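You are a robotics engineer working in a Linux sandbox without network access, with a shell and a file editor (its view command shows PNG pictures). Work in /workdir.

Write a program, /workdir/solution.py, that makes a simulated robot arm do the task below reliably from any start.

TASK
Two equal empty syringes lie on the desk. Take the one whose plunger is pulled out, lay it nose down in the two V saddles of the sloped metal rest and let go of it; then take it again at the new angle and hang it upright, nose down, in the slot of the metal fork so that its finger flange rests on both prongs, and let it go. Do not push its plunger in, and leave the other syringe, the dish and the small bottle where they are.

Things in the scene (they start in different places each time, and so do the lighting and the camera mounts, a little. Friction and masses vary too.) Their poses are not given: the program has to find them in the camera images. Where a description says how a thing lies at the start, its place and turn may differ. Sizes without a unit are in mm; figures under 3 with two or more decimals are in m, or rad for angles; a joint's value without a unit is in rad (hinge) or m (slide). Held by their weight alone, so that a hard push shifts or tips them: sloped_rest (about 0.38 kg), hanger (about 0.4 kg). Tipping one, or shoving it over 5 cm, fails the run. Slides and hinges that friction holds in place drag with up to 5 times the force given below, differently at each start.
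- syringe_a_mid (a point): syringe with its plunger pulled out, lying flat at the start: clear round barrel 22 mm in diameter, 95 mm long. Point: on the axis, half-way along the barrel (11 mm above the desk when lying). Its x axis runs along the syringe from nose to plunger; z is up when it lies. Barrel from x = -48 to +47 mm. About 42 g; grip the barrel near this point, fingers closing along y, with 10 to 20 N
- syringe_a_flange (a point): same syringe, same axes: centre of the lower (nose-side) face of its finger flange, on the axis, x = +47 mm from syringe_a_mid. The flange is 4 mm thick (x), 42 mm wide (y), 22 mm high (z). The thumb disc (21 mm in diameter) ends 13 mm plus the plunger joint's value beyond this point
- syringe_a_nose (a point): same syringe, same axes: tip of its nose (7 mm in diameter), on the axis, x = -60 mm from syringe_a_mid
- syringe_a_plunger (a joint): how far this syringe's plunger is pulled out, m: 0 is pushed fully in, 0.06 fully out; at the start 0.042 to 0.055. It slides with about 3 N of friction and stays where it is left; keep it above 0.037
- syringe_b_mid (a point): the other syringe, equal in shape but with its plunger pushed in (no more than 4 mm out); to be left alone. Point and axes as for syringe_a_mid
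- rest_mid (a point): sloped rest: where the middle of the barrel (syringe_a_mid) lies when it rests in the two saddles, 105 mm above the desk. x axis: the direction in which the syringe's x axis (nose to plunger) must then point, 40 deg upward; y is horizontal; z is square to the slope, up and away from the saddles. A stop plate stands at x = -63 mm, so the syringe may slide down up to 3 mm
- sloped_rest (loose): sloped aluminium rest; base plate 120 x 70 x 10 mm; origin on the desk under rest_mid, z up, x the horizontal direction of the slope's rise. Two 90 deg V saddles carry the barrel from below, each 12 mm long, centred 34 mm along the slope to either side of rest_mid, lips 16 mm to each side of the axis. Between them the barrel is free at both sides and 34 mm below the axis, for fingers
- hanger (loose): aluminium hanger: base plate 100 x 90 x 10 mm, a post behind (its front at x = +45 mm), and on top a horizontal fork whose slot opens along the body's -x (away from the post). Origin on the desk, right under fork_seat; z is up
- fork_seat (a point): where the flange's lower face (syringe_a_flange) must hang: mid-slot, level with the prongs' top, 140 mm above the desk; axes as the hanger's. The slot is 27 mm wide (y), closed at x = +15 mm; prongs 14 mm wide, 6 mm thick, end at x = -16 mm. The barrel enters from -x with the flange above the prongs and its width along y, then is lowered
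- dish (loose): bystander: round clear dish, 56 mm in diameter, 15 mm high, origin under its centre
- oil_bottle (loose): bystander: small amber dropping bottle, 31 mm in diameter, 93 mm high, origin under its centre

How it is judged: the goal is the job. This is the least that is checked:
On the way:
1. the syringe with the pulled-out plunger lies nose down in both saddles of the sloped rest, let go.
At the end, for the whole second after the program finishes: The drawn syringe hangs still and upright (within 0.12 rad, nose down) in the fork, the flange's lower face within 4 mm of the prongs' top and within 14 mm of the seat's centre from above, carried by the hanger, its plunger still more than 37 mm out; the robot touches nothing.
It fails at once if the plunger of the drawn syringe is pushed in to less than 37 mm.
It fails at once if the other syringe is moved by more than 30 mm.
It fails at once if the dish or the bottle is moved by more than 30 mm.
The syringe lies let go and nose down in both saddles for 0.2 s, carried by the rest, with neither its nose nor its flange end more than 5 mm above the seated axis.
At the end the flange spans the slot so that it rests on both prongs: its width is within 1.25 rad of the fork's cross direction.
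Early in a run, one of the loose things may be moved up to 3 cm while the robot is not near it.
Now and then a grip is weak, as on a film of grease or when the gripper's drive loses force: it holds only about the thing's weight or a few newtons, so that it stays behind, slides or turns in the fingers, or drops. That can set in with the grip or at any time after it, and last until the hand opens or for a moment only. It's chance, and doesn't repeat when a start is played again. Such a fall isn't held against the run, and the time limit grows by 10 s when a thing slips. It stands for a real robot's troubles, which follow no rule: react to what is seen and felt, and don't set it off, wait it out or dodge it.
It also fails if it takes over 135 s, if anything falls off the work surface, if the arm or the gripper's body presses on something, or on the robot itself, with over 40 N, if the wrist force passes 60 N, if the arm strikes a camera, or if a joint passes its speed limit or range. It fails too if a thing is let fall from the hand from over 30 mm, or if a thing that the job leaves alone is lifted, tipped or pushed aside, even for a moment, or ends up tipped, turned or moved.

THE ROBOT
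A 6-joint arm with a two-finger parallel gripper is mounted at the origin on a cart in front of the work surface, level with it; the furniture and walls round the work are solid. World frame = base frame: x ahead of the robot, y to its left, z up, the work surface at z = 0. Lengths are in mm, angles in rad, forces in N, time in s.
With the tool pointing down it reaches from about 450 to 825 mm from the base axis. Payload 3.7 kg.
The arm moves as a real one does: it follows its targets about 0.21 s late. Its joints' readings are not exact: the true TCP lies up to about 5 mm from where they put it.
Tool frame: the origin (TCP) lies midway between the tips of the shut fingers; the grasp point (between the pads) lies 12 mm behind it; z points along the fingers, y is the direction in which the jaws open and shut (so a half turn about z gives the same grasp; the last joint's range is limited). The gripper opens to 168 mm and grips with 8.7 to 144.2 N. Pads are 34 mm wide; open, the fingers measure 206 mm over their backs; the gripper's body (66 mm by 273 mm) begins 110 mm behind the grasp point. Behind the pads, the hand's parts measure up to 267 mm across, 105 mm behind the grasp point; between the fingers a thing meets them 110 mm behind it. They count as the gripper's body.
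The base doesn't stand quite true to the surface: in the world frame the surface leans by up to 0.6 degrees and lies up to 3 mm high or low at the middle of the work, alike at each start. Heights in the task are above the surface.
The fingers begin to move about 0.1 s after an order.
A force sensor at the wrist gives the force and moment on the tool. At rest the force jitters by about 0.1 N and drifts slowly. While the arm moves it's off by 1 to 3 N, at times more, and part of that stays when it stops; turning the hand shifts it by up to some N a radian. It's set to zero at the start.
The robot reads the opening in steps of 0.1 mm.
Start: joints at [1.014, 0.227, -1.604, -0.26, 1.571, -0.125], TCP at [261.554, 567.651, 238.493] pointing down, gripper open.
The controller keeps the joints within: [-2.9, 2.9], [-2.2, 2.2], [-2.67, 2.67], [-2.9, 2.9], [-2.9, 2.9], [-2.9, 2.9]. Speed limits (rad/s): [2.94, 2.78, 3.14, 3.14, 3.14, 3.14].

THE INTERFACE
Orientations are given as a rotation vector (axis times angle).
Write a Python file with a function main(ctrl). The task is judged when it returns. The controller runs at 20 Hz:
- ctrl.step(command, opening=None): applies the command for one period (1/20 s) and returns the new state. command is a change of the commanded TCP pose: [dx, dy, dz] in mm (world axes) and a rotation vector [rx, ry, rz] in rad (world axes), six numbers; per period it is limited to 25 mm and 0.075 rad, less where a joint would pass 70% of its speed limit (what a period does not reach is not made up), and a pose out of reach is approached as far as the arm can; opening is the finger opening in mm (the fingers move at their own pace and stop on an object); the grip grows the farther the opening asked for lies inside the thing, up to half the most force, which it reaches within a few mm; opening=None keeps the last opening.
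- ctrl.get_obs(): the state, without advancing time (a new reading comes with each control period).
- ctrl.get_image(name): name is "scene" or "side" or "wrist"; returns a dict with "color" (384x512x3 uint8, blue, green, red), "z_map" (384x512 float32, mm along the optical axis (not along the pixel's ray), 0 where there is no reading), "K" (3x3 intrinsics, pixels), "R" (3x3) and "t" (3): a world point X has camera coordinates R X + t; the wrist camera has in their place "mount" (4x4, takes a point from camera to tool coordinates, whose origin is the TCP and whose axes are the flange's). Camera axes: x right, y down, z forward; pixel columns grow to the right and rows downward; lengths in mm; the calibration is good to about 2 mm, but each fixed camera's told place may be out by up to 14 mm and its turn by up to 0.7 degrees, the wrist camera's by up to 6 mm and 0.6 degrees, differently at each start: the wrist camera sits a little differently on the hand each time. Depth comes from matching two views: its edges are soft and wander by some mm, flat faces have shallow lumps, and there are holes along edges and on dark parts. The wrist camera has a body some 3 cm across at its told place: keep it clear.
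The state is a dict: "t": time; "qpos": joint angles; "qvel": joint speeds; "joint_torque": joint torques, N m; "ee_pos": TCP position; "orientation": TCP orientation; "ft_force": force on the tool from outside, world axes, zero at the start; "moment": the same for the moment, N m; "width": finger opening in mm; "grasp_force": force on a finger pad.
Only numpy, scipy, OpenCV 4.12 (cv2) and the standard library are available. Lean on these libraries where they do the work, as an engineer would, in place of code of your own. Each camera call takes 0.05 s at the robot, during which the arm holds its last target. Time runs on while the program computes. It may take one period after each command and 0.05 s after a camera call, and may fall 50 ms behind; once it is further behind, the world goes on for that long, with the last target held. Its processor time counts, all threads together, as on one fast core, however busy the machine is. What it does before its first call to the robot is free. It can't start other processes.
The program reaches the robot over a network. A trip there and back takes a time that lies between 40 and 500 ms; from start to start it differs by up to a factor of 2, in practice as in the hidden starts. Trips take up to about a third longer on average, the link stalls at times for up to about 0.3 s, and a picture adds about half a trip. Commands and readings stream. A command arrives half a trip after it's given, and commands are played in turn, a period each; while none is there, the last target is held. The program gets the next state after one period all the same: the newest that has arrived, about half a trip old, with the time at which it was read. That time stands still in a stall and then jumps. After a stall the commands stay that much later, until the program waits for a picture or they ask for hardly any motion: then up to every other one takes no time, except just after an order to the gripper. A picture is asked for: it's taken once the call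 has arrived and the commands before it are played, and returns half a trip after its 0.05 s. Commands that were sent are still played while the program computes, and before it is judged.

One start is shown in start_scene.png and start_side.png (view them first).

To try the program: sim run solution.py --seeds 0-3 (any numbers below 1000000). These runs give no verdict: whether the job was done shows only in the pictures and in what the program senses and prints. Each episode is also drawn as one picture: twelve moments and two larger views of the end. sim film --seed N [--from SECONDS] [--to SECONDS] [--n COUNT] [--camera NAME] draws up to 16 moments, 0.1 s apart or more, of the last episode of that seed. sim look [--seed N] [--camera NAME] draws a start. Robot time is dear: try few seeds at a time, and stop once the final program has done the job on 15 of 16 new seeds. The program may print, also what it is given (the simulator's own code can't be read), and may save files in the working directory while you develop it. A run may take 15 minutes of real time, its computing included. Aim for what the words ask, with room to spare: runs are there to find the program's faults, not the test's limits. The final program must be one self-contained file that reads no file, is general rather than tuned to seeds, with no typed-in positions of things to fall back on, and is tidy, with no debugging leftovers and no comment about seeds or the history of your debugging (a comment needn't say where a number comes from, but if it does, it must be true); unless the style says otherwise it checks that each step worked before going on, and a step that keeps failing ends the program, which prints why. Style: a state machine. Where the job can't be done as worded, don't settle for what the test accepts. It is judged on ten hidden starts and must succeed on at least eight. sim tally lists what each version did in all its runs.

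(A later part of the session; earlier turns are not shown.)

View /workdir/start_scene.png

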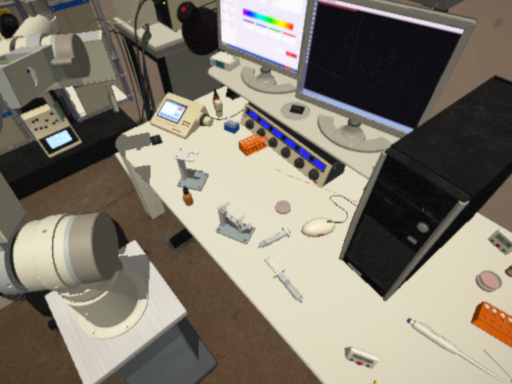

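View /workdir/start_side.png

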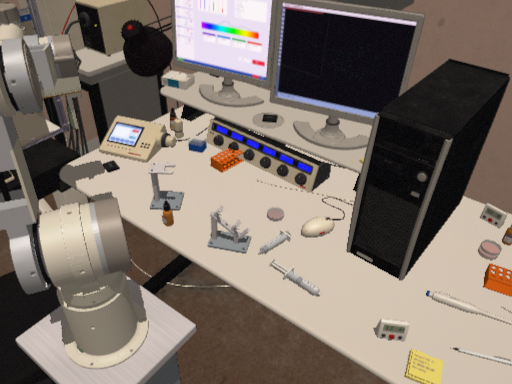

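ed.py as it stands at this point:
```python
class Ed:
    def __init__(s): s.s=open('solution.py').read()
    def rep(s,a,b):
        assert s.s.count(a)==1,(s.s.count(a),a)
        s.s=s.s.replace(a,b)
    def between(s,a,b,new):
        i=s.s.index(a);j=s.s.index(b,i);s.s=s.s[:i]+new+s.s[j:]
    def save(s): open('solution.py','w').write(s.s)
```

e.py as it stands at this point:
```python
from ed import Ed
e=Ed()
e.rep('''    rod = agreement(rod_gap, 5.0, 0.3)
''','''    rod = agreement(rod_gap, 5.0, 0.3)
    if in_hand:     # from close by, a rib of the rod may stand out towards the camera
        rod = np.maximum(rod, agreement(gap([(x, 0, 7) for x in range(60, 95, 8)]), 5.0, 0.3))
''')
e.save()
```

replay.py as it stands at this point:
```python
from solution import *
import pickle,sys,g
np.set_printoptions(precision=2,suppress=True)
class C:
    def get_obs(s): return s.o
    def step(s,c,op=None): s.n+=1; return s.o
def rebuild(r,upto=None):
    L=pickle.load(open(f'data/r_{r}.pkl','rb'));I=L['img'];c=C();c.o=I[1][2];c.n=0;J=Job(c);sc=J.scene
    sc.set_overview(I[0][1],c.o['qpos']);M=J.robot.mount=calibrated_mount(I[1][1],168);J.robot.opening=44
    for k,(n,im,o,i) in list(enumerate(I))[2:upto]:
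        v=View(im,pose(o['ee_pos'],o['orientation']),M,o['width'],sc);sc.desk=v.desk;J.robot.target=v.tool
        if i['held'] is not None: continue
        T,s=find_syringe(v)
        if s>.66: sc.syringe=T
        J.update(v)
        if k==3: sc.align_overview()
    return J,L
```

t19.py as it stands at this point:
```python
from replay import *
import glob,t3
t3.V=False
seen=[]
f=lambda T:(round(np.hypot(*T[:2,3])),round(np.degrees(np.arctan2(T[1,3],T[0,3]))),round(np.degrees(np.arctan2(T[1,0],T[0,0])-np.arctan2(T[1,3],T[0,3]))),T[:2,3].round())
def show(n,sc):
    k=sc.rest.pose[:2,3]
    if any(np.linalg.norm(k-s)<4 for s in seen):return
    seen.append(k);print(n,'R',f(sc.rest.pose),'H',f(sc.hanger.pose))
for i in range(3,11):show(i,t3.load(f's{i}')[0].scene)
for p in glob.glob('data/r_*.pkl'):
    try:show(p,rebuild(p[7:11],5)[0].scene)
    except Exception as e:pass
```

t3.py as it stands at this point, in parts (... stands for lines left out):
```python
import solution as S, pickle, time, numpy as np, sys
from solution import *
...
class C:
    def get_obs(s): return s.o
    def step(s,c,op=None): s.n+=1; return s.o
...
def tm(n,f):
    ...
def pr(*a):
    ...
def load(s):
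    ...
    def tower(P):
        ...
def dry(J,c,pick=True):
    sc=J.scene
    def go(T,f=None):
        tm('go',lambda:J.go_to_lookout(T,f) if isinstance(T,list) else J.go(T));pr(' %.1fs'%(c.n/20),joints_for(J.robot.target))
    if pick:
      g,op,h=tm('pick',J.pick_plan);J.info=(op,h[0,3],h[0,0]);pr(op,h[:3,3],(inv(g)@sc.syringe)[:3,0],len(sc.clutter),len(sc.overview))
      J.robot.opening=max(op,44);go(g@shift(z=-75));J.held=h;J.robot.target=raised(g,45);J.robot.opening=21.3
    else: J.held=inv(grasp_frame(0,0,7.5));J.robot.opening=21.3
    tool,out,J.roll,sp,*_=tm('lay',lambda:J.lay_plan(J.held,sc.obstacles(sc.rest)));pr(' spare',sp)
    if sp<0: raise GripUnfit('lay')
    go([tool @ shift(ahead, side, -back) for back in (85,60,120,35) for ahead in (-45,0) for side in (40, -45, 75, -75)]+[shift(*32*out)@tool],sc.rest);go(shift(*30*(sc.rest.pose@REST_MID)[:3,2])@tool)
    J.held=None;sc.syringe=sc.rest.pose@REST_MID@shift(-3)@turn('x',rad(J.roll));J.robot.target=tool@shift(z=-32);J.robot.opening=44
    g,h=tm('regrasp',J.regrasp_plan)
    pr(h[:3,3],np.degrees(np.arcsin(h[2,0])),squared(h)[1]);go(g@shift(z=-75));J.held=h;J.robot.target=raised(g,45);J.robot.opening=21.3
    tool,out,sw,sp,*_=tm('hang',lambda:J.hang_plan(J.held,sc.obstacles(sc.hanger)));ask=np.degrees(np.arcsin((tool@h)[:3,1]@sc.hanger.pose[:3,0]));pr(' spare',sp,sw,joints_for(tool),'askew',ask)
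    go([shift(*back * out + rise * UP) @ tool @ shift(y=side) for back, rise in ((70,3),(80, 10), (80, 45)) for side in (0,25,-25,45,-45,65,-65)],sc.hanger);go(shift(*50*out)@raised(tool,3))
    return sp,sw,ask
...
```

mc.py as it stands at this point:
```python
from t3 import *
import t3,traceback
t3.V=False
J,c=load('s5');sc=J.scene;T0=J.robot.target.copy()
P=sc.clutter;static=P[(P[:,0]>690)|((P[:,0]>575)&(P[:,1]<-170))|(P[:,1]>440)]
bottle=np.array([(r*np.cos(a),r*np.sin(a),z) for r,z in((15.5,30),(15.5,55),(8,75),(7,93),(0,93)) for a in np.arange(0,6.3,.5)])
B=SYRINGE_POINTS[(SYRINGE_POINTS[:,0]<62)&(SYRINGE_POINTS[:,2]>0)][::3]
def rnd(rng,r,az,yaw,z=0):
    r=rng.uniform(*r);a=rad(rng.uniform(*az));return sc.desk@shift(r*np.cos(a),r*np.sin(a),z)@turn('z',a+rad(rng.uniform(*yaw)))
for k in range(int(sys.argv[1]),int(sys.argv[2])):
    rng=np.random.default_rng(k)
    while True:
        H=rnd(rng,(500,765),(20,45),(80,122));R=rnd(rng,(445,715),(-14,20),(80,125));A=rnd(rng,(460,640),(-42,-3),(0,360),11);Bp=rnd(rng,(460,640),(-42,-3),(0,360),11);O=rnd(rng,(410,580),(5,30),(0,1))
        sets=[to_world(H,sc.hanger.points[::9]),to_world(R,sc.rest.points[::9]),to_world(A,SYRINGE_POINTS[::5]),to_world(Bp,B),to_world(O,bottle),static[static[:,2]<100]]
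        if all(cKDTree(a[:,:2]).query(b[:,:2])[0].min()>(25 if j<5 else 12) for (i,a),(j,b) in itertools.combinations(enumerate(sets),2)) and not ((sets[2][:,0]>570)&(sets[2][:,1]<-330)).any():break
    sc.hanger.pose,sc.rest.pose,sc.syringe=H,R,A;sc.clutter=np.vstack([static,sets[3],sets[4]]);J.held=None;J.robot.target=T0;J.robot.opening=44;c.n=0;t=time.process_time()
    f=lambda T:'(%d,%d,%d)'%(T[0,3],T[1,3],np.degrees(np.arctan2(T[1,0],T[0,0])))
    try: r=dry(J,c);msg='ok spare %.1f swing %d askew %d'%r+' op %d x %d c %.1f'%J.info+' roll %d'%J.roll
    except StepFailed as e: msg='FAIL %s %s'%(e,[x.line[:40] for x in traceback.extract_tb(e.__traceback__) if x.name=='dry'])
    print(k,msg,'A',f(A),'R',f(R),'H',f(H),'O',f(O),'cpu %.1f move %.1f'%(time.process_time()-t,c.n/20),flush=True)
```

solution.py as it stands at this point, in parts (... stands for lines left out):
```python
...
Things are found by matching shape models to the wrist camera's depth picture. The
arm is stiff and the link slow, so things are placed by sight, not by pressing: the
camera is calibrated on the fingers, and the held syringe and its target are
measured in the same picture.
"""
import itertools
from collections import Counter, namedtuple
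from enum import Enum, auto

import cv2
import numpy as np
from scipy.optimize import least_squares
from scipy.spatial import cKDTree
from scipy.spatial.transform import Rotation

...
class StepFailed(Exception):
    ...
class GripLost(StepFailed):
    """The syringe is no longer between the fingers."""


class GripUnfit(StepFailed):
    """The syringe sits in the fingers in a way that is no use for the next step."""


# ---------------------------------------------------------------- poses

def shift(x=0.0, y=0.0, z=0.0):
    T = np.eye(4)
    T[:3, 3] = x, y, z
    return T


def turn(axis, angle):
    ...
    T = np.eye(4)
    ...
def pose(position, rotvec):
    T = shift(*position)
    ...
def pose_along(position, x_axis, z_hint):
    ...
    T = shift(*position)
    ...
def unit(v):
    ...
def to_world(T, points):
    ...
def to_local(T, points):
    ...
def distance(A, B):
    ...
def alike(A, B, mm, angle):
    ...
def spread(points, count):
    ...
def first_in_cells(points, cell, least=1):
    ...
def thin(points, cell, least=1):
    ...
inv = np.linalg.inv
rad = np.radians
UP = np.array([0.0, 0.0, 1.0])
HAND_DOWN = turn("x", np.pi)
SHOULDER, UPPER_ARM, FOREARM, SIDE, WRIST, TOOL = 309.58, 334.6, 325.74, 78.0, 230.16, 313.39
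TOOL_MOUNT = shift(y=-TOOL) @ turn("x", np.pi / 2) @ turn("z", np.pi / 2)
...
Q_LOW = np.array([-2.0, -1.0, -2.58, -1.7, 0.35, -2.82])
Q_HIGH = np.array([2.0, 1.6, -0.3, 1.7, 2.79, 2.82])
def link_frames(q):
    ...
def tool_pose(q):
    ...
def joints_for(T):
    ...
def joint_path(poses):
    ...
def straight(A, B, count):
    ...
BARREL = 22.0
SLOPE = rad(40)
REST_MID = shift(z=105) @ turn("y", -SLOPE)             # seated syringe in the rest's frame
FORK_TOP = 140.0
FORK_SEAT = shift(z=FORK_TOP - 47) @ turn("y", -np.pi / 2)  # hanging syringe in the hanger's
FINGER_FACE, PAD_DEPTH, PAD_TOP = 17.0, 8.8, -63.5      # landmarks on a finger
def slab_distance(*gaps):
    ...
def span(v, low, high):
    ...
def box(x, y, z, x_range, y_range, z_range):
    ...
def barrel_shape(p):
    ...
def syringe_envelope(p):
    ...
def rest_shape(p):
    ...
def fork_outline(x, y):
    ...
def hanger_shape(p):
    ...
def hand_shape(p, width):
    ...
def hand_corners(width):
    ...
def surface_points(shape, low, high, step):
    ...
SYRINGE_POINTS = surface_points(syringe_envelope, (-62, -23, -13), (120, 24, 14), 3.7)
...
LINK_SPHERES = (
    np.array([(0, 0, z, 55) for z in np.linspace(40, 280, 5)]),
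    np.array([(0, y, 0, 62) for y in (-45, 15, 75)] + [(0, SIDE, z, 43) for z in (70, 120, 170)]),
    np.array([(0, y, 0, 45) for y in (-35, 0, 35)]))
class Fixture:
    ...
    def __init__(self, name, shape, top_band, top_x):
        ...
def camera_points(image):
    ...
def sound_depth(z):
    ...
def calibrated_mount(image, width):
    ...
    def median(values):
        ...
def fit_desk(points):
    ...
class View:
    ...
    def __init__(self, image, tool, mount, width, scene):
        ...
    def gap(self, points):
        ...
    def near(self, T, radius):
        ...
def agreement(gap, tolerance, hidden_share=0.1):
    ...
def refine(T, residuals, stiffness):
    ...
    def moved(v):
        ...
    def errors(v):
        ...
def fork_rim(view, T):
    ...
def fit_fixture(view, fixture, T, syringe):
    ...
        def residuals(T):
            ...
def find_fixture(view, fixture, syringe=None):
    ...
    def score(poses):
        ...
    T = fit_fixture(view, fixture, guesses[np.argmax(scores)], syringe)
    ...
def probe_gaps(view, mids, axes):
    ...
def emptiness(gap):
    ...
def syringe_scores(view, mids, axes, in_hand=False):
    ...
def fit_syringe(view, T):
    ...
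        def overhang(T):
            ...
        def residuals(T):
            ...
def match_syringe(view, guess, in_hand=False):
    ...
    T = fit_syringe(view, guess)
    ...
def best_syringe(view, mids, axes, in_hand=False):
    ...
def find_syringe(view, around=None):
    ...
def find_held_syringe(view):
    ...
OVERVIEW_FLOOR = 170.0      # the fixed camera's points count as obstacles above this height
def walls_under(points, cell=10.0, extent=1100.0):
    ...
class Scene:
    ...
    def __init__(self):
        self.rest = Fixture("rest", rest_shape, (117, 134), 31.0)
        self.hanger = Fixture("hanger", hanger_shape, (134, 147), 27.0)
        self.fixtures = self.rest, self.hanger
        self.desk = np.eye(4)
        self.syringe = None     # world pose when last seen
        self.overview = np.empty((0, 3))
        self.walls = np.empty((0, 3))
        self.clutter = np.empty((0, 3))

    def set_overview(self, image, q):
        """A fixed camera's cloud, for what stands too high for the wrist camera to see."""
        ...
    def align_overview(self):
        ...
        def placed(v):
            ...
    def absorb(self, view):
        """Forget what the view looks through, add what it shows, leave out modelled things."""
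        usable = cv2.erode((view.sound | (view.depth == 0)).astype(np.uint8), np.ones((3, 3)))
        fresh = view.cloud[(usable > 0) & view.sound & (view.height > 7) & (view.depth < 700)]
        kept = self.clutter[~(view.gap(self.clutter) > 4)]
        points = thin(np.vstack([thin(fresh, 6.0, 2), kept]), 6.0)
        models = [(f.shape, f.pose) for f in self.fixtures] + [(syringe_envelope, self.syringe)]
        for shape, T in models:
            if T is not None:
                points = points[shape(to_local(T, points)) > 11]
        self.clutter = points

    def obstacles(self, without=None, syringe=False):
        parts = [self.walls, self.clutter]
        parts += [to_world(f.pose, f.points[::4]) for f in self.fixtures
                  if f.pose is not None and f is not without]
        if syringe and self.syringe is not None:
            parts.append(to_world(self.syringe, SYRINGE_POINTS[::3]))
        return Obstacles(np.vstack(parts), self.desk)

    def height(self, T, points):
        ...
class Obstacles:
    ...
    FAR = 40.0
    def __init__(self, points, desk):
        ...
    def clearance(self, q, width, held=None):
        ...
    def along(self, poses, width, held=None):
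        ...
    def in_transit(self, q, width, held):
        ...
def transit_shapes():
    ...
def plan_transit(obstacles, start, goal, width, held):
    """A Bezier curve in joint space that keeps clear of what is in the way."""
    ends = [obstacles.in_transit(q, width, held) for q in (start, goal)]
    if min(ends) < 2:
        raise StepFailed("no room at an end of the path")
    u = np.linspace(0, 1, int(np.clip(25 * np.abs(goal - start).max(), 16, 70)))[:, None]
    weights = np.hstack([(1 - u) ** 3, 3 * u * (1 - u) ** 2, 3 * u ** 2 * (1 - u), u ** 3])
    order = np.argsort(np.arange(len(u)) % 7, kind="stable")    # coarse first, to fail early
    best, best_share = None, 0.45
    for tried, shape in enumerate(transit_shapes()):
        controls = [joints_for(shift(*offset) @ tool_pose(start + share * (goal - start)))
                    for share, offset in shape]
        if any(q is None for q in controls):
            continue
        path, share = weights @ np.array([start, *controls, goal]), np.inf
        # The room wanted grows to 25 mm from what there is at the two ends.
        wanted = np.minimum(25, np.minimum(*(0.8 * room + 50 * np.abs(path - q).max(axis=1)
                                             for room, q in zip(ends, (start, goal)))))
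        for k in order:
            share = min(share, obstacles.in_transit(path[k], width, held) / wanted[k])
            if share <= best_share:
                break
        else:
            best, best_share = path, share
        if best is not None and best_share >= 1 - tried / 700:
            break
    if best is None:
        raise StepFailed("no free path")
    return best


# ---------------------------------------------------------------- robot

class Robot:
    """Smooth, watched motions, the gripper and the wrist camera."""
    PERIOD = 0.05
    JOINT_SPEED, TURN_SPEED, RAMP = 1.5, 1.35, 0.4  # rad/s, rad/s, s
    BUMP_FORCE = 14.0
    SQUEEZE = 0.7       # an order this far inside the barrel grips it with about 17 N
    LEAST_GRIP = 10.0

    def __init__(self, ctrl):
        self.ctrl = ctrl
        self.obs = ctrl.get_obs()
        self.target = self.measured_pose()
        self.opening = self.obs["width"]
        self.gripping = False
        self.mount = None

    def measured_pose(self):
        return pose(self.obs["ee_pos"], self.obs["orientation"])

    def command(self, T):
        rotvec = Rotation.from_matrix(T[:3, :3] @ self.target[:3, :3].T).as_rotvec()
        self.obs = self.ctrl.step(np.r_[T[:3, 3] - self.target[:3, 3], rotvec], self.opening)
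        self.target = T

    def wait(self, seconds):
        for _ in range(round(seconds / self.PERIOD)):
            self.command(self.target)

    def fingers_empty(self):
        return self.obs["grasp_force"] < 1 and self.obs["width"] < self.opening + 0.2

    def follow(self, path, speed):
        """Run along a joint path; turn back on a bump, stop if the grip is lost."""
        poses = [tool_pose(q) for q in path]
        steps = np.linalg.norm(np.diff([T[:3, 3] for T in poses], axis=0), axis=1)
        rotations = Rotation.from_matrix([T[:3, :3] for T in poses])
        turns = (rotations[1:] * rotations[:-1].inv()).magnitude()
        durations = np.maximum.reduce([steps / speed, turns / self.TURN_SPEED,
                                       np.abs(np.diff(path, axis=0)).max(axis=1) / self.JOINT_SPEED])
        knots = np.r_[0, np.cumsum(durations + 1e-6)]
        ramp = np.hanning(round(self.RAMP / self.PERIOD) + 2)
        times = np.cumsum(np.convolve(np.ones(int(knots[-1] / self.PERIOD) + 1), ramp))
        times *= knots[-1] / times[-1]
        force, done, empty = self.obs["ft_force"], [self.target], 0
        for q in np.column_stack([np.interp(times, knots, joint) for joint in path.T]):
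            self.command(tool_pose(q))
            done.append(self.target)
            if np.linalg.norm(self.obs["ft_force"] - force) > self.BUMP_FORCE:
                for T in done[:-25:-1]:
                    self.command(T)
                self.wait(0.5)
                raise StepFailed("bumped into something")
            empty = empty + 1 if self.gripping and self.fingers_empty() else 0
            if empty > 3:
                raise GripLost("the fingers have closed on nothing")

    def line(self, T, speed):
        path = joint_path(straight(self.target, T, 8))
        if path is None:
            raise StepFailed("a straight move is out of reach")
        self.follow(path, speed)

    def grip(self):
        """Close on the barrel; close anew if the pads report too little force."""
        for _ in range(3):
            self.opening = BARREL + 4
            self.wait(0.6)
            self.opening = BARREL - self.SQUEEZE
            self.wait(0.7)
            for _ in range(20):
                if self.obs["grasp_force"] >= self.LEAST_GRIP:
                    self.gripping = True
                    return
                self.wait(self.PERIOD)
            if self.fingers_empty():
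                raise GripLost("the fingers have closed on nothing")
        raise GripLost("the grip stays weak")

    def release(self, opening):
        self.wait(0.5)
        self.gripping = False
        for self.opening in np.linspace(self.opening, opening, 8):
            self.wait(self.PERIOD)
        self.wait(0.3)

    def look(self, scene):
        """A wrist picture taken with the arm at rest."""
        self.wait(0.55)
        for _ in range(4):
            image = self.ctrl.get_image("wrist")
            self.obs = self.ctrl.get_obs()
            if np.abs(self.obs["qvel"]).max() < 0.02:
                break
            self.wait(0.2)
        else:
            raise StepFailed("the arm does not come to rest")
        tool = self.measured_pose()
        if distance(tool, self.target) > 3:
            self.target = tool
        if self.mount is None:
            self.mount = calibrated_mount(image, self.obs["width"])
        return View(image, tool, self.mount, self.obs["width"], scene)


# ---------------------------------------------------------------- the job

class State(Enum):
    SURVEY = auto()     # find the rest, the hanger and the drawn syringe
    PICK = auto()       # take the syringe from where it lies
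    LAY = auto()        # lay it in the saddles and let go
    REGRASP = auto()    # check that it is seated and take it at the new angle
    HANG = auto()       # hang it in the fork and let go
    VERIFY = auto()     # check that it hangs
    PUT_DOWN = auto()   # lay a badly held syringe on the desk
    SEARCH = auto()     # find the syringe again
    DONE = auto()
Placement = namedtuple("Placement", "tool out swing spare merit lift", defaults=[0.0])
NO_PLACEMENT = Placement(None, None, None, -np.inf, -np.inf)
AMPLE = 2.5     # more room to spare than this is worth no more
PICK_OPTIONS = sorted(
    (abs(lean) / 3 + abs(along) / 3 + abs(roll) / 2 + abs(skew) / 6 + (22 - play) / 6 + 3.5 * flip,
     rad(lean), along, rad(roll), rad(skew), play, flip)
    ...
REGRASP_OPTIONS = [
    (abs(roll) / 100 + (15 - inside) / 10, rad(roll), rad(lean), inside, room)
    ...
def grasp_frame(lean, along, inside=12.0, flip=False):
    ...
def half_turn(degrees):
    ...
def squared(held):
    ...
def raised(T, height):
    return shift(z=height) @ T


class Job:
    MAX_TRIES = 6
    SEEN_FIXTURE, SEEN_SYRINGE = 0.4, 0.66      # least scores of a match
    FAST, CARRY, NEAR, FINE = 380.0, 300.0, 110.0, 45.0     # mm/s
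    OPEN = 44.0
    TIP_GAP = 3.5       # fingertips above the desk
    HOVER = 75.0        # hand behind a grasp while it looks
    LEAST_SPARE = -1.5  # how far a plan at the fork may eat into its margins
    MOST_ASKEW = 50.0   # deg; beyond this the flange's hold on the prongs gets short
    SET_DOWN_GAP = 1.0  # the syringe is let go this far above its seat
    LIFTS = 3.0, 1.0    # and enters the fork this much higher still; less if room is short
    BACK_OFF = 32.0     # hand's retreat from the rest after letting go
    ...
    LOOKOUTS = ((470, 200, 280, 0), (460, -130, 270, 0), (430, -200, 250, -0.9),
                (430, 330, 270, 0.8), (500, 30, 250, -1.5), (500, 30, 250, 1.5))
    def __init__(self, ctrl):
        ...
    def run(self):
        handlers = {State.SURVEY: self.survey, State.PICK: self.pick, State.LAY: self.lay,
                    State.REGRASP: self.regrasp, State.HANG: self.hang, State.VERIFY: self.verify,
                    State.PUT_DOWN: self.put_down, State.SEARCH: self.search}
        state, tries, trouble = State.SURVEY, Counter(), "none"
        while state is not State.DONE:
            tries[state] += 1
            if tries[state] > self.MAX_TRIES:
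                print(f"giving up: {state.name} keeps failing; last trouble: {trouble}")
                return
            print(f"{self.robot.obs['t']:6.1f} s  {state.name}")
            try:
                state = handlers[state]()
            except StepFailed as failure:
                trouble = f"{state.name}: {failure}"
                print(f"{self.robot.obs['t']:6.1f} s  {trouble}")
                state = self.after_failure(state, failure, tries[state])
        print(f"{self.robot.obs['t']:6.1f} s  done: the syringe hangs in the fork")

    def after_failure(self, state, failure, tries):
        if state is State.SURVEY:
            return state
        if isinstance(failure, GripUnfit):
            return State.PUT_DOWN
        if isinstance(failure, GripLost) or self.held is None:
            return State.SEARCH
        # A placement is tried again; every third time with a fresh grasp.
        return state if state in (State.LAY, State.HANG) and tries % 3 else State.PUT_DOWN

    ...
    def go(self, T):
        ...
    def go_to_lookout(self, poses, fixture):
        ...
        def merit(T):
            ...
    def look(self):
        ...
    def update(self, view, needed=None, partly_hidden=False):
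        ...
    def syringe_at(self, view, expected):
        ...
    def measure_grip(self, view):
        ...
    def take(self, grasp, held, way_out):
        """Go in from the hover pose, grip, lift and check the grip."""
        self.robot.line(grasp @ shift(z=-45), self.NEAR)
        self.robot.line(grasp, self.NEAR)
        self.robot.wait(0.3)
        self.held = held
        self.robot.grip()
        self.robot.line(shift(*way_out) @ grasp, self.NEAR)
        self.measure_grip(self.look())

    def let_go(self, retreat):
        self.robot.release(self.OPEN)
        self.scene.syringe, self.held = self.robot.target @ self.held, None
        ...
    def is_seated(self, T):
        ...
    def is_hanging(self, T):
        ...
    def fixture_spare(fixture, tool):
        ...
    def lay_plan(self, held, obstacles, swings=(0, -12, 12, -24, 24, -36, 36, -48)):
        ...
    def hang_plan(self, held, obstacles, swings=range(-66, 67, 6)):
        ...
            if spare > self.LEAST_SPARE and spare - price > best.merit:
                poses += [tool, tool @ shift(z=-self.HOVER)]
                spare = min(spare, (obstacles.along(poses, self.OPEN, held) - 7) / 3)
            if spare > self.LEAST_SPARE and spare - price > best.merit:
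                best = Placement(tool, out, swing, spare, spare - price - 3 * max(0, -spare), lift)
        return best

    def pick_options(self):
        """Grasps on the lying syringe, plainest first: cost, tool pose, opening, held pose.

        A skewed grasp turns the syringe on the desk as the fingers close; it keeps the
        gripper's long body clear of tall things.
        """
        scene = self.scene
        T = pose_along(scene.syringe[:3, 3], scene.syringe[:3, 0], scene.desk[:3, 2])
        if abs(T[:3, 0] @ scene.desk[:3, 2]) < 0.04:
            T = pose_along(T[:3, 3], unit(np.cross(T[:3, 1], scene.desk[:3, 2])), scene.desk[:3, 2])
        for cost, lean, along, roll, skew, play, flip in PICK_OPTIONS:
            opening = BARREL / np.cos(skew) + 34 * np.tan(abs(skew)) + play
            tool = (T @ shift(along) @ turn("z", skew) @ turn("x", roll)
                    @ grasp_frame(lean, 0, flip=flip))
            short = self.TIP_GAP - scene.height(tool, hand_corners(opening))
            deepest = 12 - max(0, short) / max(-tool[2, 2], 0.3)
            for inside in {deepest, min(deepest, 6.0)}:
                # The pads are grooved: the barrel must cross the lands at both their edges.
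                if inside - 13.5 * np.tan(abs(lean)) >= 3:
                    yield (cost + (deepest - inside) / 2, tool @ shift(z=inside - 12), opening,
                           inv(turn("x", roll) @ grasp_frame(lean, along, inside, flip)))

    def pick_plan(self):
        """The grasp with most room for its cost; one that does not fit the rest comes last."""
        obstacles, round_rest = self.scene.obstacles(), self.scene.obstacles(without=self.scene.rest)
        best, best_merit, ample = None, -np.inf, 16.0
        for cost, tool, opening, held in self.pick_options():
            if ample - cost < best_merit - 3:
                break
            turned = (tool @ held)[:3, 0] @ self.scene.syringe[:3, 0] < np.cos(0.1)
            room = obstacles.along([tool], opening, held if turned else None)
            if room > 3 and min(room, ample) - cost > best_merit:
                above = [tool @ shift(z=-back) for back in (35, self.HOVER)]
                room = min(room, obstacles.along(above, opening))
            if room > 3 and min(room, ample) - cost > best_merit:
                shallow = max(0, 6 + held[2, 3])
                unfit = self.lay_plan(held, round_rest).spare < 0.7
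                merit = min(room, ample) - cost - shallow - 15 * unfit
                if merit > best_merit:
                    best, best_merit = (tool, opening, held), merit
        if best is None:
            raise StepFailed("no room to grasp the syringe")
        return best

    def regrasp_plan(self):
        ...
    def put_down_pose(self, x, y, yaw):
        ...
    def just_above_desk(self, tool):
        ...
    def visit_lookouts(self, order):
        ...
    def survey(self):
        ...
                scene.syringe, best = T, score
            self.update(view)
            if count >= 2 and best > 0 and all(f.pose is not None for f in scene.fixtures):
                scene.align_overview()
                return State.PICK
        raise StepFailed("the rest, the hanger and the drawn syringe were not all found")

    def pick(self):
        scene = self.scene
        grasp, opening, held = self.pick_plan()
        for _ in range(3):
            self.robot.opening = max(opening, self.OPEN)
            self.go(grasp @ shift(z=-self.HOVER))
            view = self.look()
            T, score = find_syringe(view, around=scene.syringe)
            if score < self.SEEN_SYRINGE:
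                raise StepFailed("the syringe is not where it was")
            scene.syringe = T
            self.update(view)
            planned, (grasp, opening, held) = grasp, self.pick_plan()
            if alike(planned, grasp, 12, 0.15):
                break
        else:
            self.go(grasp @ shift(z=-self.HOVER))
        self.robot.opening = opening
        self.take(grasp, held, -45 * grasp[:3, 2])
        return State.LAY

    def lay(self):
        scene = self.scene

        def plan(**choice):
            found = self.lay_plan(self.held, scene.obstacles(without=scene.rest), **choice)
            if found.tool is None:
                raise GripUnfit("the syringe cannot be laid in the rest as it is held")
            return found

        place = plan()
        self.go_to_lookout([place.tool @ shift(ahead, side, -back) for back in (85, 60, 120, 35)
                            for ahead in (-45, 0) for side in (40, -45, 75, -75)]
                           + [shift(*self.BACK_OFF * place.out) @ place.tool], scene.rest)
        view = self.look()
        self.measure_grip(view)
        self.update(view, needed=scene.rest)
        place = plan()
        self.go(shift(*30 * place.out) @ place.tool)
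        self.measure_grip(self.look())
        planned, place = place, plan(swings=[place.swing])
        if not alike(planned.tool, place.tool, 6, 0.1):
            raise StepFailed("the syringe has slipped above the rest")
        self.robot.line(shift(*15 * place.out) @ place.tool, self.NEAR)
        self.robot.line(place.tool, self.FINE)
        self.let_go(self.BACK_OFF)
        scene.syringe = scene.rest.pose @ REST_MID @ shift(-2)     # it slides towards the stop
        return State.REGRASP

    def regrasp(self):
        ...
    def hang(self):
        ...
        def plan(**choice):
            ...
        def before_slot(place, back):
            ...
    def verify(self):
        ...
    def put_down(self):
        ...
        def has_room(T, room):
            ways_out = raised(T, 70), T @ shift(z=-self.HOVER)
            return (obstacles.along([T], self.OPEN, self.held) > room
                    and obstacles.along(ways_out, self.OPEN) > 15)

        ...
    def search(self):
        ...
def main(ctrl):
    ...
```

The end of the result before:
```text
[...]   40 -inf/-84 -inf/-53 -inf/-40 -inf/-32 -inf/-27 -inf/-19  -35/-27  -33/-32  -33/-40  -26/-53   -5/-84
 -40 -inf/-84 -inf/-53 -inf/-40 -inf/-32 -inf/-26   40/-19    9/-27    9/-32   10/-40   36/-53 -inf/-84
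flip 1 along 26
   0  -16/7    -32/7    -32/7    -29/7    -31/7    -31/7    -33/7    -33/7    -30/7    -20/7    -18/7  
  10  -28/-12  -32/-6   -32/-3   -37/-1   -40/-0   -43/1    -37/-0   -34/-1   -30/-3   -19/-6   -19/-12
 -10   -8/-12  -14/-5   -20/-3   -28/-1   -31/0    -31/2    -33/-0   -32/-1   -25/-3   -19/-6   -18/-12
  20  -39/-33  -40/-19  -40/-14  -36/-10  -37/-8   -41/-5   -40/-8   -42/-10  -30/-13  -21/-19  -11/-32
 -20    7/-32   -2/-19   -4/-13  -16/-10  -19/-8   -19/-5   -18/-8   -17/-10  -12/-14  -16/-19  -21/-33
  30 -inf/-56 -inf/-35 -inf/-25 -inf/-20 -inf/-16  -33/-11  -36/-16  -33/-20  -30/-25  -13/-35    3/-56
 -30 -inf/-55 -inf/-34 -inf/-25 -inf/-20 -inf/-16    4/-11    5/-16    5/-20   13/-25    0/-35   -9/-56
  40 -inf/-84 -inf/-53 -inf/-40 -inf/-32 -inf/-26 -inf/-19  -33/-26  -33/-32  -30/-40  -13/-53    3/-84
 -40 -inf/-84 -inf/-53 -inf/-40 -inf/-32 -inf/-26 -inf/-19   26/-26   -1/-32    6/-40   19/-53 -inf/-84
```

```bash
cd /workdir && export OPENBLAS_NUM_THREADS=1; cp solution.py sol_6f28.py; cat > e.py <<'E'
from ed import Ed
e=Ed()
e.rep('''# ---------------------------------------------------------------- poses
''','''class NoRoom(StepFailed):
    """The hand has no room to grasp the syringe where it lies."""


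# ---------------------------------------------------------------- poses
''')
e.rep('''        self.clutter = np.empty((0, 3))

''','''        self.clutter = np.empty((0, 3))
        self.bare_desk = np.empty((0, 3))

''')
e.rep('''        self.clutter = points

''','''        self.clutter = points
        bare = view.cloud[view.sound & (np.abs(view.height) < 4)]
        self.bare_desk = thin(np.vstack([self.bare_desk, spread(bare, 12000)]), 10.0)

    def over_desk(self, syringe):
        """Whether the desk has been seen under a lying syringe's barrel and to both sides of it."""
        corners = np.array([(x, y, -BARREL / 2) for x in (-40, 47) for y in (-20, 20)])
        return cKDTree(self.bare_desk).query(to_world(syringe, corners))[0].max() < 25

''')
e.rep('''    LAY = auto() ''','''    NUDGE = auto()      # slide it over the desk to where the hand has room
    LAY = auto() ''')
e.rep('''        handlers = {State.SURVEY: self.survey, State.PICK: self.pick, State.LAY: self.lay,
                    State.REGRASP: self.regrasp, State.HANG: self.hang, State.VERIFY: self.verify,
                    State.PUT_DOWN: self.put_down, State.SEARCH: self.search}''','''        handlers = {State.SURVEY: self.survey, State.PICK: self.pick, State.NUDGE: self.nudge,
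                    State.LAY: self.lay, State.REGRASP: self.regrasp, State.HANG: self.hang,
                    State.VERIFY: self.verify, State.PUT_DOWN: self.put_down,
                    State.SEARCH: self.search}''')
e.rep('''        if isinstance(failure, GripUnfit):
            return State.PUT_DOWN
''','''        if isinstance(failure, NoRoom):
            return State.NUDGE
        if isinstance(failure, GripUnfit):
            return State.PUT_DOWN
''')
e.rep("    def pick_options(self):","    def pick_options(self, syringe):")
e.rep("T = pose_along(scene.syringe[:3, 3], scene.syringe[:3, 0], scene.desk[:3, 2])","T = pose_along(syringe[:3, 3], syringe[:3, 0], scene.desk[:3, 2])")
e.rep("    def pick_plan(self):","    def pick_plan(self, syringe):")
e.rep("in self.pick_options():","in self.pick_options(syringe):")
e.rep("@ self.scene.syringe[:3, 0] < np.cos(0.1)","@ syringe[:3, 0] < np.cos(0.1)")
e.rep('''            raise StepFailed("no room to grasp the syringe")
        return best
''','''            raise NoRoom("no room to grasp the syringe")
        return best

    def nudge_plan(self):
        """Tool poses before and after a push on the barrel's side that makes room for a grasp.

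        The open fingers stand in a row beside the barrel, so the gripper's long body lies
        along it; the hand may lean the way it pushes.
        """
        scene = self.scene
        obstacles = scene.obstacles()
        T = pose_along(scene.syringe[:3, 3], scene.syringe[:3, 0], scene.desk[:3, 2])
        for way, side in itertools.product((30, 55, 80, 105), (1, -1)):
            sweep = [T @ shift(y=side * y) for y in np.linspace(0, way, 6)]
            swept = np.vstack([to_world(S, SYRINGE_POINTS[::5]) for S in sweep[1:]])
            if obstacles.tree.query(swept)[0].min() < 10 or not scene.over_desk(sweep[-1]):
                continue
            pushes = []
            for lean, flip in itertools.product((0, 8, 16), (False, True)):
                tool = (T @ turn("z", side * np.pi / 2) @ turn("y", rad(lean))
                        @ shift(-BARREL / 2 - self.PUSH_GAP - FINGER_FACE) @ grasp_frame(0, 0, flip=flip))
                short = self.TIP_GAP - scene.height(tool, hand_corners(self.OPEN))
                tool = tool @ shift(z=short / tool[2, 2])
                ends = tool, shift(*side * (way + self.PUSH_GAP) * T[:3, 1]) @ tool
                poses = straight(*ends, 4) + [E @ shift(z=-back) for E in ends for back in (35, self.HOVER)]
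                pushes.append((min(obstacles.along(poses, self.OPEN), 15) - lean / 100, ends))
            room, ends = max(pushes, key=lambda push: push[0])
            if room > 4:
                with suppress(NoRoom):
                    self.pick_plan(sweep[-2])   # with some way to spare
                    return ends
        raise StepFailed("the syringe can be neither grasped nor slid clear")
''')
e.rep("from enum import Enum, auto\n","from contextlib import suppress\nfrom enum import Enum, auto\n")
e.rep("    HOVER = 75.0 ","    PUSH_GAP = 6.0      # fingers beside the barrel before a push\n    HOVER = 75.0 ")
e.between("    def pick(self):","    def lay(self):",'''    def hover_over_syringe(self, tool):
        """Look at the lying syringe again from behind a tool pose."""
        self.go(tool @ shift(z=-self.HOVER))
        view = self.look()
        T, score = find_syringe(view, around=self.scene.syringe)
        if score < self.SEEN_SYRINGE:
            raise StepFailed("the syringe is not where it was")
        self.scene.syringe = T
        self.update(view)

    def pick(self):
        grasp, opening, held = self.pick_plan(self.scene.syringe)
        for _ in range(3):
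            self.robot.opening = max(opening, self.OPEN)
            self.hover_over_syringe(grasp)
            planned, (grasp, opening, held) = grasp, self.pick_plan(self.scene.syringe)
            if alike(planned, grasp, 12, 0.15):
                break
        else:
            self.go(grasp @ shift(z=-self.HOVER))
        self.robot.opening = opening
        self.take(grasp, held, -45 * grasp[:3, 2])
        return State.LAY

    def nudge(self):
        self.robot.opening = self.OPEN
        self.hover_over_syringe(self.nudge_plan()[0])
        start, end = self.nudge_plan()
        self.go(start @ shift(z=-self.HOVER))
        self.robot.line(start, self.NEAR)
        self.robot.line(end, self.FINE)
        self.robot.line(end @ shift(z=-self.HOVER), self.NEAR)
        self.scene.syringe = shift(*(end - start)[:3, 3]) @ self.scene.syringe
        return State.SEARCH

''')
e.rep('''                    and obstacles.along(ways_out, self.OPEN) > 15)''','''                    and obstacles.along(ways_out, self.OPEN) > 15 and scene.over_desk(T @ self.held))''')
e.rep('''        try:
            self.measure_grip(self.look())
        except GripUnfit:
            pass    # it is put down all the same, by the best estimate there is
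''','''        with suppress(GripUnfit):   # it is put down all the same, by the best estimate there is
            self.measure_grip(self.look())
''')
e.save()
E
python3 e.py; awk 'length>105{print FILENAME": "FNR": "length}' solution.py; sed -i "s/tm('pick',J.pick_plan)/tm('pick',lambda:J.pick_plan(sc.syringe))/" t3.py; cat hooks.py | head -70
cat > t26.py <<'E'
from replay import *
import time,glob
J,L=rebuild('2c13',4);sc=J.scene
B=sc.bare_desk;print([(y,B[abs(B[:,1]-y)<20][:,0].min().round()) for y in range(-450,451,100) if (abs(B[:,1]-y)<20).any()])
t=time.process_time();a,b=J.nudge_plan();print(a,b[:3,3],joints_for(a),sc.obstacles().along([a],44),time.process_time()-t)
g,op,h=J.pick_plan(shift(*(b-a)[:3,3])@sc.syringe);print(g,op,h)
seen=[]
for p in glob.glob('data/r_*.pkl'):
    try:s=rebuild(p[7:11],4)[0].scene.syringe
    except Exception:continue
    if s is not None and all(distance(s,x)>4 for x in seen):seen.append(s);print(s[:2,3].round(),round(np.degrees(np.arctan2(s[1,0],s[0,0]))),end='; ')
E
python3 t26.py
```

```text
solution.py: 1220: 106
solution.py: 1224: 108

# ---- development hooks
import pickle, os, time
FAULT=None
np.set_printoptions(precision=1,suppress=True,linewidth=150)
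LOG={'obs':[],'img':[],'marks':[]}
def _d(T): return '%s yaw %.1f pitch %.1f roll %.1f'%(T[:3,3],np.degrees(np.arctan2(T[1,0],T[0,0])),np.degrees(np.arcsin(T[2,0])),np.degrees(np.arcsin(T[2,1])))
class Spy:
    def __init__(s,c): s.c=c;s.job=None;s.n=0;s.loose=0;s.fired=False
    def get_obs(s): return s.c.get_obs()
    def get_image(s,n):
        im=s.c.get_image(n);j=s.job
        LOG['img'].append((n,im,s.c.get_obs(),dict(held=j.held,syr=j.scene.syringe,rest=j.scene.rest.pose,hanger=j.scene.hanger.pose,state=j._st)));return im
    def step(s,c,op=None):
        j=s.job
        if FAULT and not s.fired and FAULT[0](j): s.fired=True;s.loose=FAULT[1];print('   FAULT injected')
        if s.loose>0: s.loose-=1;op=FAULT[2]
        o=s.c.step(c,op);LOG['obs'].append((o,op,j._st));return o
_mg=Job.measure_grip
def mg(s,v):
    _mg(s,v);print('        held',_d(s.held),'score %.2f'%syringe_scores(v,s.scene.syringe[None,:3,3],s.scene.syringe[None,:3,0],True)[0],'F %.1f w %.2f op %.2f'%(s.robot.obs['grasp_force'],s.robot.obs['width'],s.robot.opening))
Job.measure_grip=mg
_up=Job.update
def up(s,v,needed=None,**k):
    _up(s,v,needed,**k)
    for f in s.scene.fixtures:
        if f.pose is not None and (f.name=='rest' and s._st in('lay','regrasp') or f.name=='hanger' and s._st=='hang'): print('        ',f.name,_d(f.pose),'%.2f'%agreement(v.gap(to_world(f.pose,f.probes)),4.))
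Job.update=up
_is=Job.is_seated
def iss(s,T): print('        in rest',_d(inv(s.scene.rest.pose@REST_MID)@T));return _is(s,T)
Job.is_seated=iss
_ih=Job.is_hanging
def ih(s,T): print('        in fork',_d(inv(s.scene.hanger.pose@FORK_SEAT)@T@shift(47)));return _ih(s,T)
Job.is_hanging=ih
for _n in ('survey','pick','lay','regrasp','hang','verify','put_down','search'):
    def mk(n,f):
        def w(s): s._st=n;return f(s)
        return w
    setattr(Job,_n,mk(_n,getattr(Job,_n)))
def main(ctrl):
    spy=Spy(ctrl);j=Job(spy);spy.job=j;j._st=''
    try: j.run()
    finally:
        n='data/r_%04x.pkl'%int.from_bytes(os.urandom(2),'big');pickle.dump(LOG,open(n,'wb'));print(n)
        F={}
        for o,op,st in LOG['obs']:F[st]=max(F.get(st,0),round(float(np.linalg.norm(o['ft_force'])),1))
        print('max force',F,'max grip %.1f'%max(o['grasp_force'] for o,_,_ in LOG['obs']))
[(-450, np.float64(319.0)), (-350, np.float64(318.0)), (-250, np.float64(314.0)), (-150, np.float64(317.0)), (-50, np.float64(319.0)), (50, np.float64(318.0)), (150, np.float64(318.0)), (250, np.float64(320.0)), (350, np.float64(319.0)), (450, np.float64(321.0))]
[[  -0.96   -0.1     0.28  567.79]
 [  -0.09    1.      0.03 -416.99]
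 [  -0.28   -0.     -0.96   11.89]
 [   0.      0.      0.      1.  ]] [ 482.2  -425.39   11.79] [-0.84  0.78 -1.79 -1.17  1.8   2.22] 14.51360162950622 2.0398598299999997
[[  -0.1     0.99    0.09  446.59]
 [   1.      0.1     0.   -428.91]
 [  -0.      0.09   -1.     10.44]
 [   0.      0.      0.      1.  ]] 44.0 [[ 1.    0.    0.    0.  ]
 [-0.   -1.    0.09  0.  ]
 [-0.   -0.09 -1.   -3.95]
 [ 0.    0.    0.    1.  ]]
[ 415. -229.] 94; [ 452. -256.] 41; [ 462. -188.] -56; [ 426. -379.] 29; [ 550. -276.] 101; [ 452. -346.] -88; [509. -75.] 142; [ 463. -300.] 100; [ 467. -417.] 60; [511. -97.] -1; [ 508. -220.] -98; [ 465. -235.] -40; [ 477. -241.] -164; [ 514. -123.] -5; [ 427. -227.] -3; [ 494. -236.] 176; [ 533. -102.] -35; [ 483. -339.] -145; [503. -38.] 16; [ 498. -358.] 159; [ 446. -186.] -151; [ 495. -326.] -95; [ 435. -201.] 122; [ 532. -421.] 96;
```

```bash
cd /workdir && export OPENBLAS_NUM_THREADS=1; cat > e.py <<'E'
from ed import Ed
e=Ed()
e.rep('''        corners = np.array([(x, y, -BARREL / 2) for x in (-40, 47) for y in (-20, 20)])
        return cKDTree(self.bare_desk).query(to_world(syringe, corners))[0].max() < 25''','''        corners = to_world(syringe, np.array([(x, y, 0.0) for x in (-40, 47) for y in (-20, 20)]))
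        return cKDTree(self.bare_desk[:, :2]).query(corners[:, :2])[0].max() < 25''')
e.rep('''                tool = (T @ turn("z", side * np.pi / 2) @ turn("y", rad(lean))
                        @ shift(-BARREL / 2 - self.PUSH_GAP - FINGER_FACE) @ grasp_frame(0, 0, flip=flip))''','''                tool = (T @ turn("z", side * np.pi / 2) @ turn("y", rad(lean))
                        @ grasp_frame(0, -BARREL / 2 - self.PUSH_GAP - FINGER_FACE, flip=flip))''')
e.rep('''                poses = straight(*ends, 4) + [E @ shift(z=-back) for E in ends for back in (35, self.HOVER)]
''','''                poses = [S @ shift(z=-back) for S in straight(*ends, 4) for back in (0, 35, self.HOVER)]
''')
e.save()
s=open('t3.py').read()
s=s.replace("    if pick:\n","""    J.nudged=0
    if pick:
      try: J.pick_plan(sc.syringe)
      except NoRoom:
        a,b=J.nudge_plan();go(a@shift(z=-75));J.robot.target=b@shift(z=-75);sc.syringe=shift(*(b-a)[:3,3])@sc.syringe;J.nudged=distance(a,b)
""")
open('t3.py','w').write(s)
s=open('mc.py').read()
s=s.replace("A=rnd(rng,(460,640),(-42,-3),(0,360),11)","A=sc.desk@shift(rng.uniform(470,565),rng.uniform(-450,-300),11)@turn('z',rng.uniform(0,6.3))").replace("' roll %d'%J.roll","' roll %d nudge %d'%(J.roll,J.nudged)").replace("(sets[2][:,0]>570)","(sets[2][:,0]>590)").replace("(445,715),(-14,20)","(445,660),(-8,18)")
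s=s.replace("sc.hanger.pose,sc.rest.pose,sc.syringe=H,R,A","sc.bare_desk=np.mgrid[320:760:10,-520:520:10,0:1].reshape(3,-1).T*1.;sc.hanger.pose,sc.rest.pose,sc.syringe=H,R,A")
open('mc2.py','w').write(s)
E
python3 e.py; awk 'length>105{print FILENAME": "FNR": "length}' solution.py; for i in 0 1 2 3; do python3 mc2.py $((i*30)) $((i*30+30)) > mc$i.txt & done; wait; cat mc?.txt | grep  'FAIL\|nudge [1-9]' | cut -c1-190; sed -i "s/('survey','pick',/('survey','nudge','pick',/" hooks.py;  cat solution.py hooks.py > dev.py; sim run dev.py --seeds 508 2>&1 | tail -42
```

```text
3 FAIL the syringe can be neither grasped nor slid clear ['a,b=J.nudge_plan();go(a@shift(z=-75));J.'] A (554,-389,97) R (649,-50,80) H (388,346,158) O (458,180,22) cpu 0.6 move 0.0
4 FAIL no free path ['go([tool @ shift(ahead, side, -back) for'] A (516,-348,171) R (570,-10,120) H (516,375,155) O (424,125,16) cpu 1.2 move 2.9
5 FAIL lay ["if sp<0: raise GripUnfit('lay')"] A (530,-393,-71) R (580,-52,105) H (580,356,120) O (437,184,23) cpu 2.0 move 3.1
6 FAIL the syringe can be neither grasped nor slid clear ['a,b=J.nudge_plan();go(a@shift(z=-75));J.'] A (533,-400,-114) R (500,159,126) H (564,307,124) O (358,202,30) cpu 0.6 move 0.0
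14 FAIL lay ["if sp<0: raise GripUnfit('lay')"] A (510,-442,82) R (564,182,135) H (462,340,145) O (391,214,29) cpu 2.2 move 3.0
16 FAIL lay ["if sp<0: raise GripUnfit('lay')"] A (478,-425,-86) R (541,115,135) H (470,288,137) O (386,196,27) cpu 2.4 move 1.4
17 ok spare 2.5 swing -36 askew 11 op 73 x 5 c 1.0 roll 0 nudge 36 A (510,-358,-94) R (523,-22,94) H (661,294,127) O (367,211,30) cpu 3.8 move 11.8
19 FAIL lay ["if sp<0: raise GripUnfit('lay')"] A (544,-369,112) R (457,0,112) H (446,418,134) O (449,166,21) cpu 1.8 move 3.0
23 FAIL the syringe can be neither grasped nor slid clear ['a,b=J.nudge_plan();go(a@shift(z=-75));J.'] A (542,-397,105) R (640,-61,90) H (409,294,141) O (403,121,17) cpu 0.5 move 0.0
26 FAIL no free path ['go([tool @ shift(ahead, side, -back) for'] A (537,-421,-136) R (571,96,129) H (539,309,112) O (381,176,25) cpu 3.0 move 2.9
28 FAIL lay ["if sp<0: raise GripUnfit('lay')"] A (488,-426,-83) R (611,111,130) H (458,445,152) O (410,181,24) cpu 1.5 move 1.4
29 ok spare 2.5 swing -24 askew 11 op 92 x 0 c -1.0 roll 0 nudge 36 A (518,-380,72) R (483,-27,78) H (520,379,151) O (535,157,16) cpu 3.2 move 12.5
31 ok spare 2.5 swing 0 askew 0 op 73 x 5 c -1.0 roll 0 nudge 35 A (529,-359,86) R (527,30,113) H (637,250,107) O (510,238,25) cpu 3.0 move 12.6
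32 ok spare 0.1 swing 0 askew 0 op 61 x -5 c 1.0 roll 0 nudge 36 A (542,-340,94) R (449,-59,82) H (445,235,135) O (519,179,19) cpu 5.7 move 12.9
36 FAIL lay ["if sp<0: raise GripUnfit('lay')"] A (485,-417,-92) R (594,116,102) H (509,372,136) O (409,86,12) cpu 2.5 move 2.6
38 FAIL the syringe can be neither grasped nor slid clear ['a,b=J.nudge_plan();go(a@shift(z=-75));J.'] A (557,-324,-139) R (598,56,99) H (635,328,111) O (426,88,11) cpu 0.7 move 0.0
39 FAIL the syringe can be neither grasped nor slid clear ['a,b=J.nudge_plan();go(a@shift(z=-75));J.'] A (562,-380,-85) R (614,-78,97) H (577,320,119) O (500,62,7) cpu 0.7 move 0.0
44 FAIL no free path ['go([tool @ shift(ahead, side, -back) for'] A (513,-412,176) R (532,41,128) H (462,451,150) O (412,71,10) cpu 1.5 move 2.9
45 FAIL no free path ['go([tool @ shift(ahead, side, -back) for'] A (505,-444,178) R (593,58,128) H (643,291,134) O (435,178,22) cpu 1.6 move 2.8
48 ok spare 2.5 swing 0 askew 0 op 73 x 0 c 1.0 roll 0 nudge 36 A (525,-370,-81) R (587,92,127) H (494,344,136) O (475,122,14) cpu 3.8 move 12.2
53 FAIL no free path ['go([tool @ shift(ahead, side, -back) for'] A (505,-404,46) R (630,31,87) H (445,314,132) O (390,193,27) cpu 2.3 move 2.6
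58 FAIL no free path ['go([tool @ shift(ahead, side, -back) for'] A (488,-301,-150) R (566,-8,113) H (412,404,147) O (452,47,6) cpu 1.4 move 2.5
60 FAIL no free path ['go([tool @ shift(ahead, side, -back) for'] A (501,-432,58) R (613,-43,114) H (596,273,116) O (492,283,30) cpu 2.3 move 2.9
61 FAIL no free path ['go([tool @ shift(ahead, side, -back) for'] A (520,-401,138) R (654,17,96) H (493,239,133) O (553,91,10) cpu 1.5 move 2.9
67 FAIL lay ["if sp<0: raise GripUnfit('lay')"] A (535,-349,-97) R (485,20,99) H (439,388,128) O (453,249,29) cpu 1.6 move 2.1
70 FAIL lay ["if sp<0: raise GripUnfit('lay')"] A (489,-449,-76) R (639,127,111) H (472,370,131) O (436,47,6) cpu 2.1 move 3.2
75 FAIL the syringe can be neither grasped nor slid clear ['a,b=J.nudge_plan();go(a@shift(z=-75));J.'] A (562,-326,-144) R (600,129,112) H (657,298,111) O (467,140,17) cpu 0.6 move 0.0
76 FAIL the syringe can be neither grasped nor slid clear ['a,b=J.nudge_plan();go(a@shift(z=-75));J.'] A (548,-348,-120) R (475,49,120) H (469,366,133) O (519,186,20) cpu 0.7 move 0.0
78 ok spare 2.5 swing -12 askew 0 op 92 x 5 c 1.0 roll 12 nudge 60 A (531,-428,-85) R (614,-46,108) H (480,251,139) O (452,49,6) cpu 5.0 move 12.2
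79 FAIL no free path ['go([tool @ shift(ahead, side, -back) for'] A (515,-433,-140) R (560,-39,113) H (454,386,138) O (513,190,21) cpu 2.7 move 2.7
80 FAIL no free path ['go([tool @ shift(ahead, side, -back) for'] A (522,-377,-63) R (637,59,107) H (465,221,120) O (467,47,6) cpu 2.3 move 3.0
81 ok spare 1.5 swing -18 askew 5 op 92 x 5 c -1.0 roll 0 nudge 36 A (514,-435,100) R (575,35,106) H (556,262,143) O (416,237,30) cpu 4.0 move 13.2
83 ok spare 2.5 swing 12 askew 0 op 92 x 0 c 1.0 roll -24 nudge 36 A (519,-365,-106) R (630,-56,90) H (520,253,114) O (412,226,29) cpu 2.4 move 12.2
87 FAIL the syringe can be neither grasped nor slid clear ['a,b=J.nudge_plan();go(a@shift(z=-75));J.'] A (533,-403,-113) R (595,-32,100) H (444,374,152) O (389,129,18) cpu 0.7 move 0.0
91 FAIL no free path ['go([tool @ shift(ahead, side, -back) for'] A (526,-330,-126) R (659,33,119) H (435,291,135) O (502,103,12) cpu 2.0 move 2.9
93 ok spare 2.5 swing 0 askew 0 op 92 x 0 c 1.0 roll 0 nudge 60 A (523,-422,-79) R (611,82,95) H (472,436,128) O (422,107,14) cpu 3.6 move 12.5
95 ok spare 2.5 swing 12 askew 0 op 44 x 0 c 1.0 roll -12 nudge 35 A (496,-421,88) R (645,106,131) H (367,344,136) O (412,77,11) cpu 2.8 move 13.8
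97 FAIL the syringe can be neither grasped nor slid clear ['a,b=J.nudge_plan();go(a@shift(z=-75));J.'] A (555,-399,98) R (497,9,81) H (518,275,143) O (494,127,15) cpu 0.6 move 0.0
100 FAIL lay ["if sp<0: raise GripUnfit('lay')"] A (542,-351,-84) R (619,145,134) H (449,353,118) O (496,284,30) cpu 1.5 move 2.2
104 FAIL no free path ['go([tool @ shift(ahead, side, -back) for'] A (527,-416,172) R (584,63,106) H (410,372,163) O (459,52,6) cpu 1.4 move 2.9
108 FAIL no free path ['go([tool @ shift(ahead, side, -back) for'] A (510,-435,-62) R (640,-54,116) H (603,258,142) O (468,65,8) cpu 2.3 move 3.0
109 FAIL lay ["if sp<0: raise GripUnfit('lay')"] A (543,-324,-91) R (640,-48,88) H (460,408,135) O (403,168,23) cpu 2.5 move 1.9
110 FAIL the syringe can be neither grasped nor slid clear ['a,b=J.nudge_plan();go(a@shift(z=-75));J.'] A (526,-448,-81) R (565,-16,82) H (595,371,116) O (431,57,8) cpu 1.1 move 0.0
112 FAIL the syringe can be neither grasped nor slid clear ['a,b=J.nudge_plan();go(a@shift(z=-75));J.'] A (548,-410,112) R (446,-46,96) H (400,349,154) O (521,241,25) cpu 0.6 move 0.0
113 FAIL the syringe can be neither grasped nor slid clear ['a,b=J.nudge_plan();go(a@shift(z=-75));J.'] A (553,-435,-106) R (509,39,86) H (532,368,123) O (482,167,19) cpu 0.6 move 0.0
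115 FAIL the syringe can be neither grasped nor slid clear ['a,b=J.nudge_plan();go(a@shift(z=-75));J.'] A (529,-388,78) R (615,-86,77) H (561,394,137) O (482,70,8) cpu 1.8 move 0.0
116 FAIL the syringe can be neither grasped nor slid clear ['a,b=J.nudge_plan();go(a@shift(z=-75));J.'] A (551,-396,89) R (601,74,98) H (640,379,121) O (449,46,6) cpu 0.7 move 0.0
118 FAIL lay ["if sp<0: raise GripUnfit('lay')"] A (536,-389,-122) R (578,10,121) H (443,348,146) O (452,148,18) cpu 2.1 move 2.8
seed 508: ran (58.95 s, 4.9 s of it while the program computed)
  peaks (forces smoothed over 0.04 s; joint_speed as a share of its limit): {'wrist_N': 3.17, 'joint_speed': 0.44}
  printed:
       0.0 s  SURVEY
       6.3 s  PICK
       6.3 s  PICK: no room to grasp the syringe
       6.3 s  NUDGE
      18.8 s  SEARCH
            in rest [-478.4   77.   279.6] yaw 10.1 pitch -39.5 roll 5.5
      19.8 s  PICK
            held [ 0.5  0.2 -4. ] yaw -0.2 pitch -0.4 roll -5.6 score 0.88 F 16.6 w 21.75 op 21.30
      30.3 s  LAY
            held [ 0.5  0.1 -3.9] yaw 0.1 pitch -0.4 roll -6.4 score 0.91 F 16.6 w 21.75 op 21.30
             rest [540.6 117.1   2.8] yaw 88.5 pitch -0.3 roll -0.3 0.81
            held [ 0.6  0.1 -4. ] yaw -0.2 pitch -0.4 roll -7.1 score 0.91 F 16.6 w 21.75 op 21.30
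      38.9 s  REGRASP
             rest [539.8 116.8   2.5] yaw 87.8 pitch -0.3 roll -0.4 0.59
            in rest [-2.6 -0.8 -0.5] yaw 0.6 pitch 0.5 roll 7.7
            held [ -2.4   0.2 -14.3] yaw 0.0 pitch -26.6 roll -7.7 score 0.94 F 15.9 w 21.61 op 21.30
      45.9 s  HANG
            held [ -2.5   0.2 -14.4] yaw -0.0 pitch -26.5 roll -6.6 score 0.93 F 15.9 w 21.61 op 21.30
             hanger [457.7 358.7   2.5] yaw 126.4 pitch -0.1 roll -0.2 0.91
            held [ -2.5   0.1 -14.3] yaw -0.2 pitch -26.7 roll -6.9 score 0.95 F 15.9 w 21.61 op 21.30
             hanger [458.3 358.7   2.8] yaw 126.1 pitch -0.1 roll -0.2 0.70
            held [ -2.7   0.  -14.3] yaw -0.2 pitch -26.7 roll -6.2 score 0.93 F 15.9 w 21.61 op 21.30
      56.5 s  VERIFY
            in fork [47.5 -0.6  0.2] yaw 0.0 pitch -0.0 roll 1.5
      57.5 s  done: the syringe hangs in the fork
    data/r_fabc.pkl
    max force {'survey': 4.3, 'nudge': 4.2, 'search': 1.1, 'pick': 2.4, 'lay': 3.6, 'regrasp': 3.7, 'hang': 3.2, 'verify': 1.0} max grip 16.7
seed 508 drawn, picture: /workdir/pics/film_84_508.png
1 run
```

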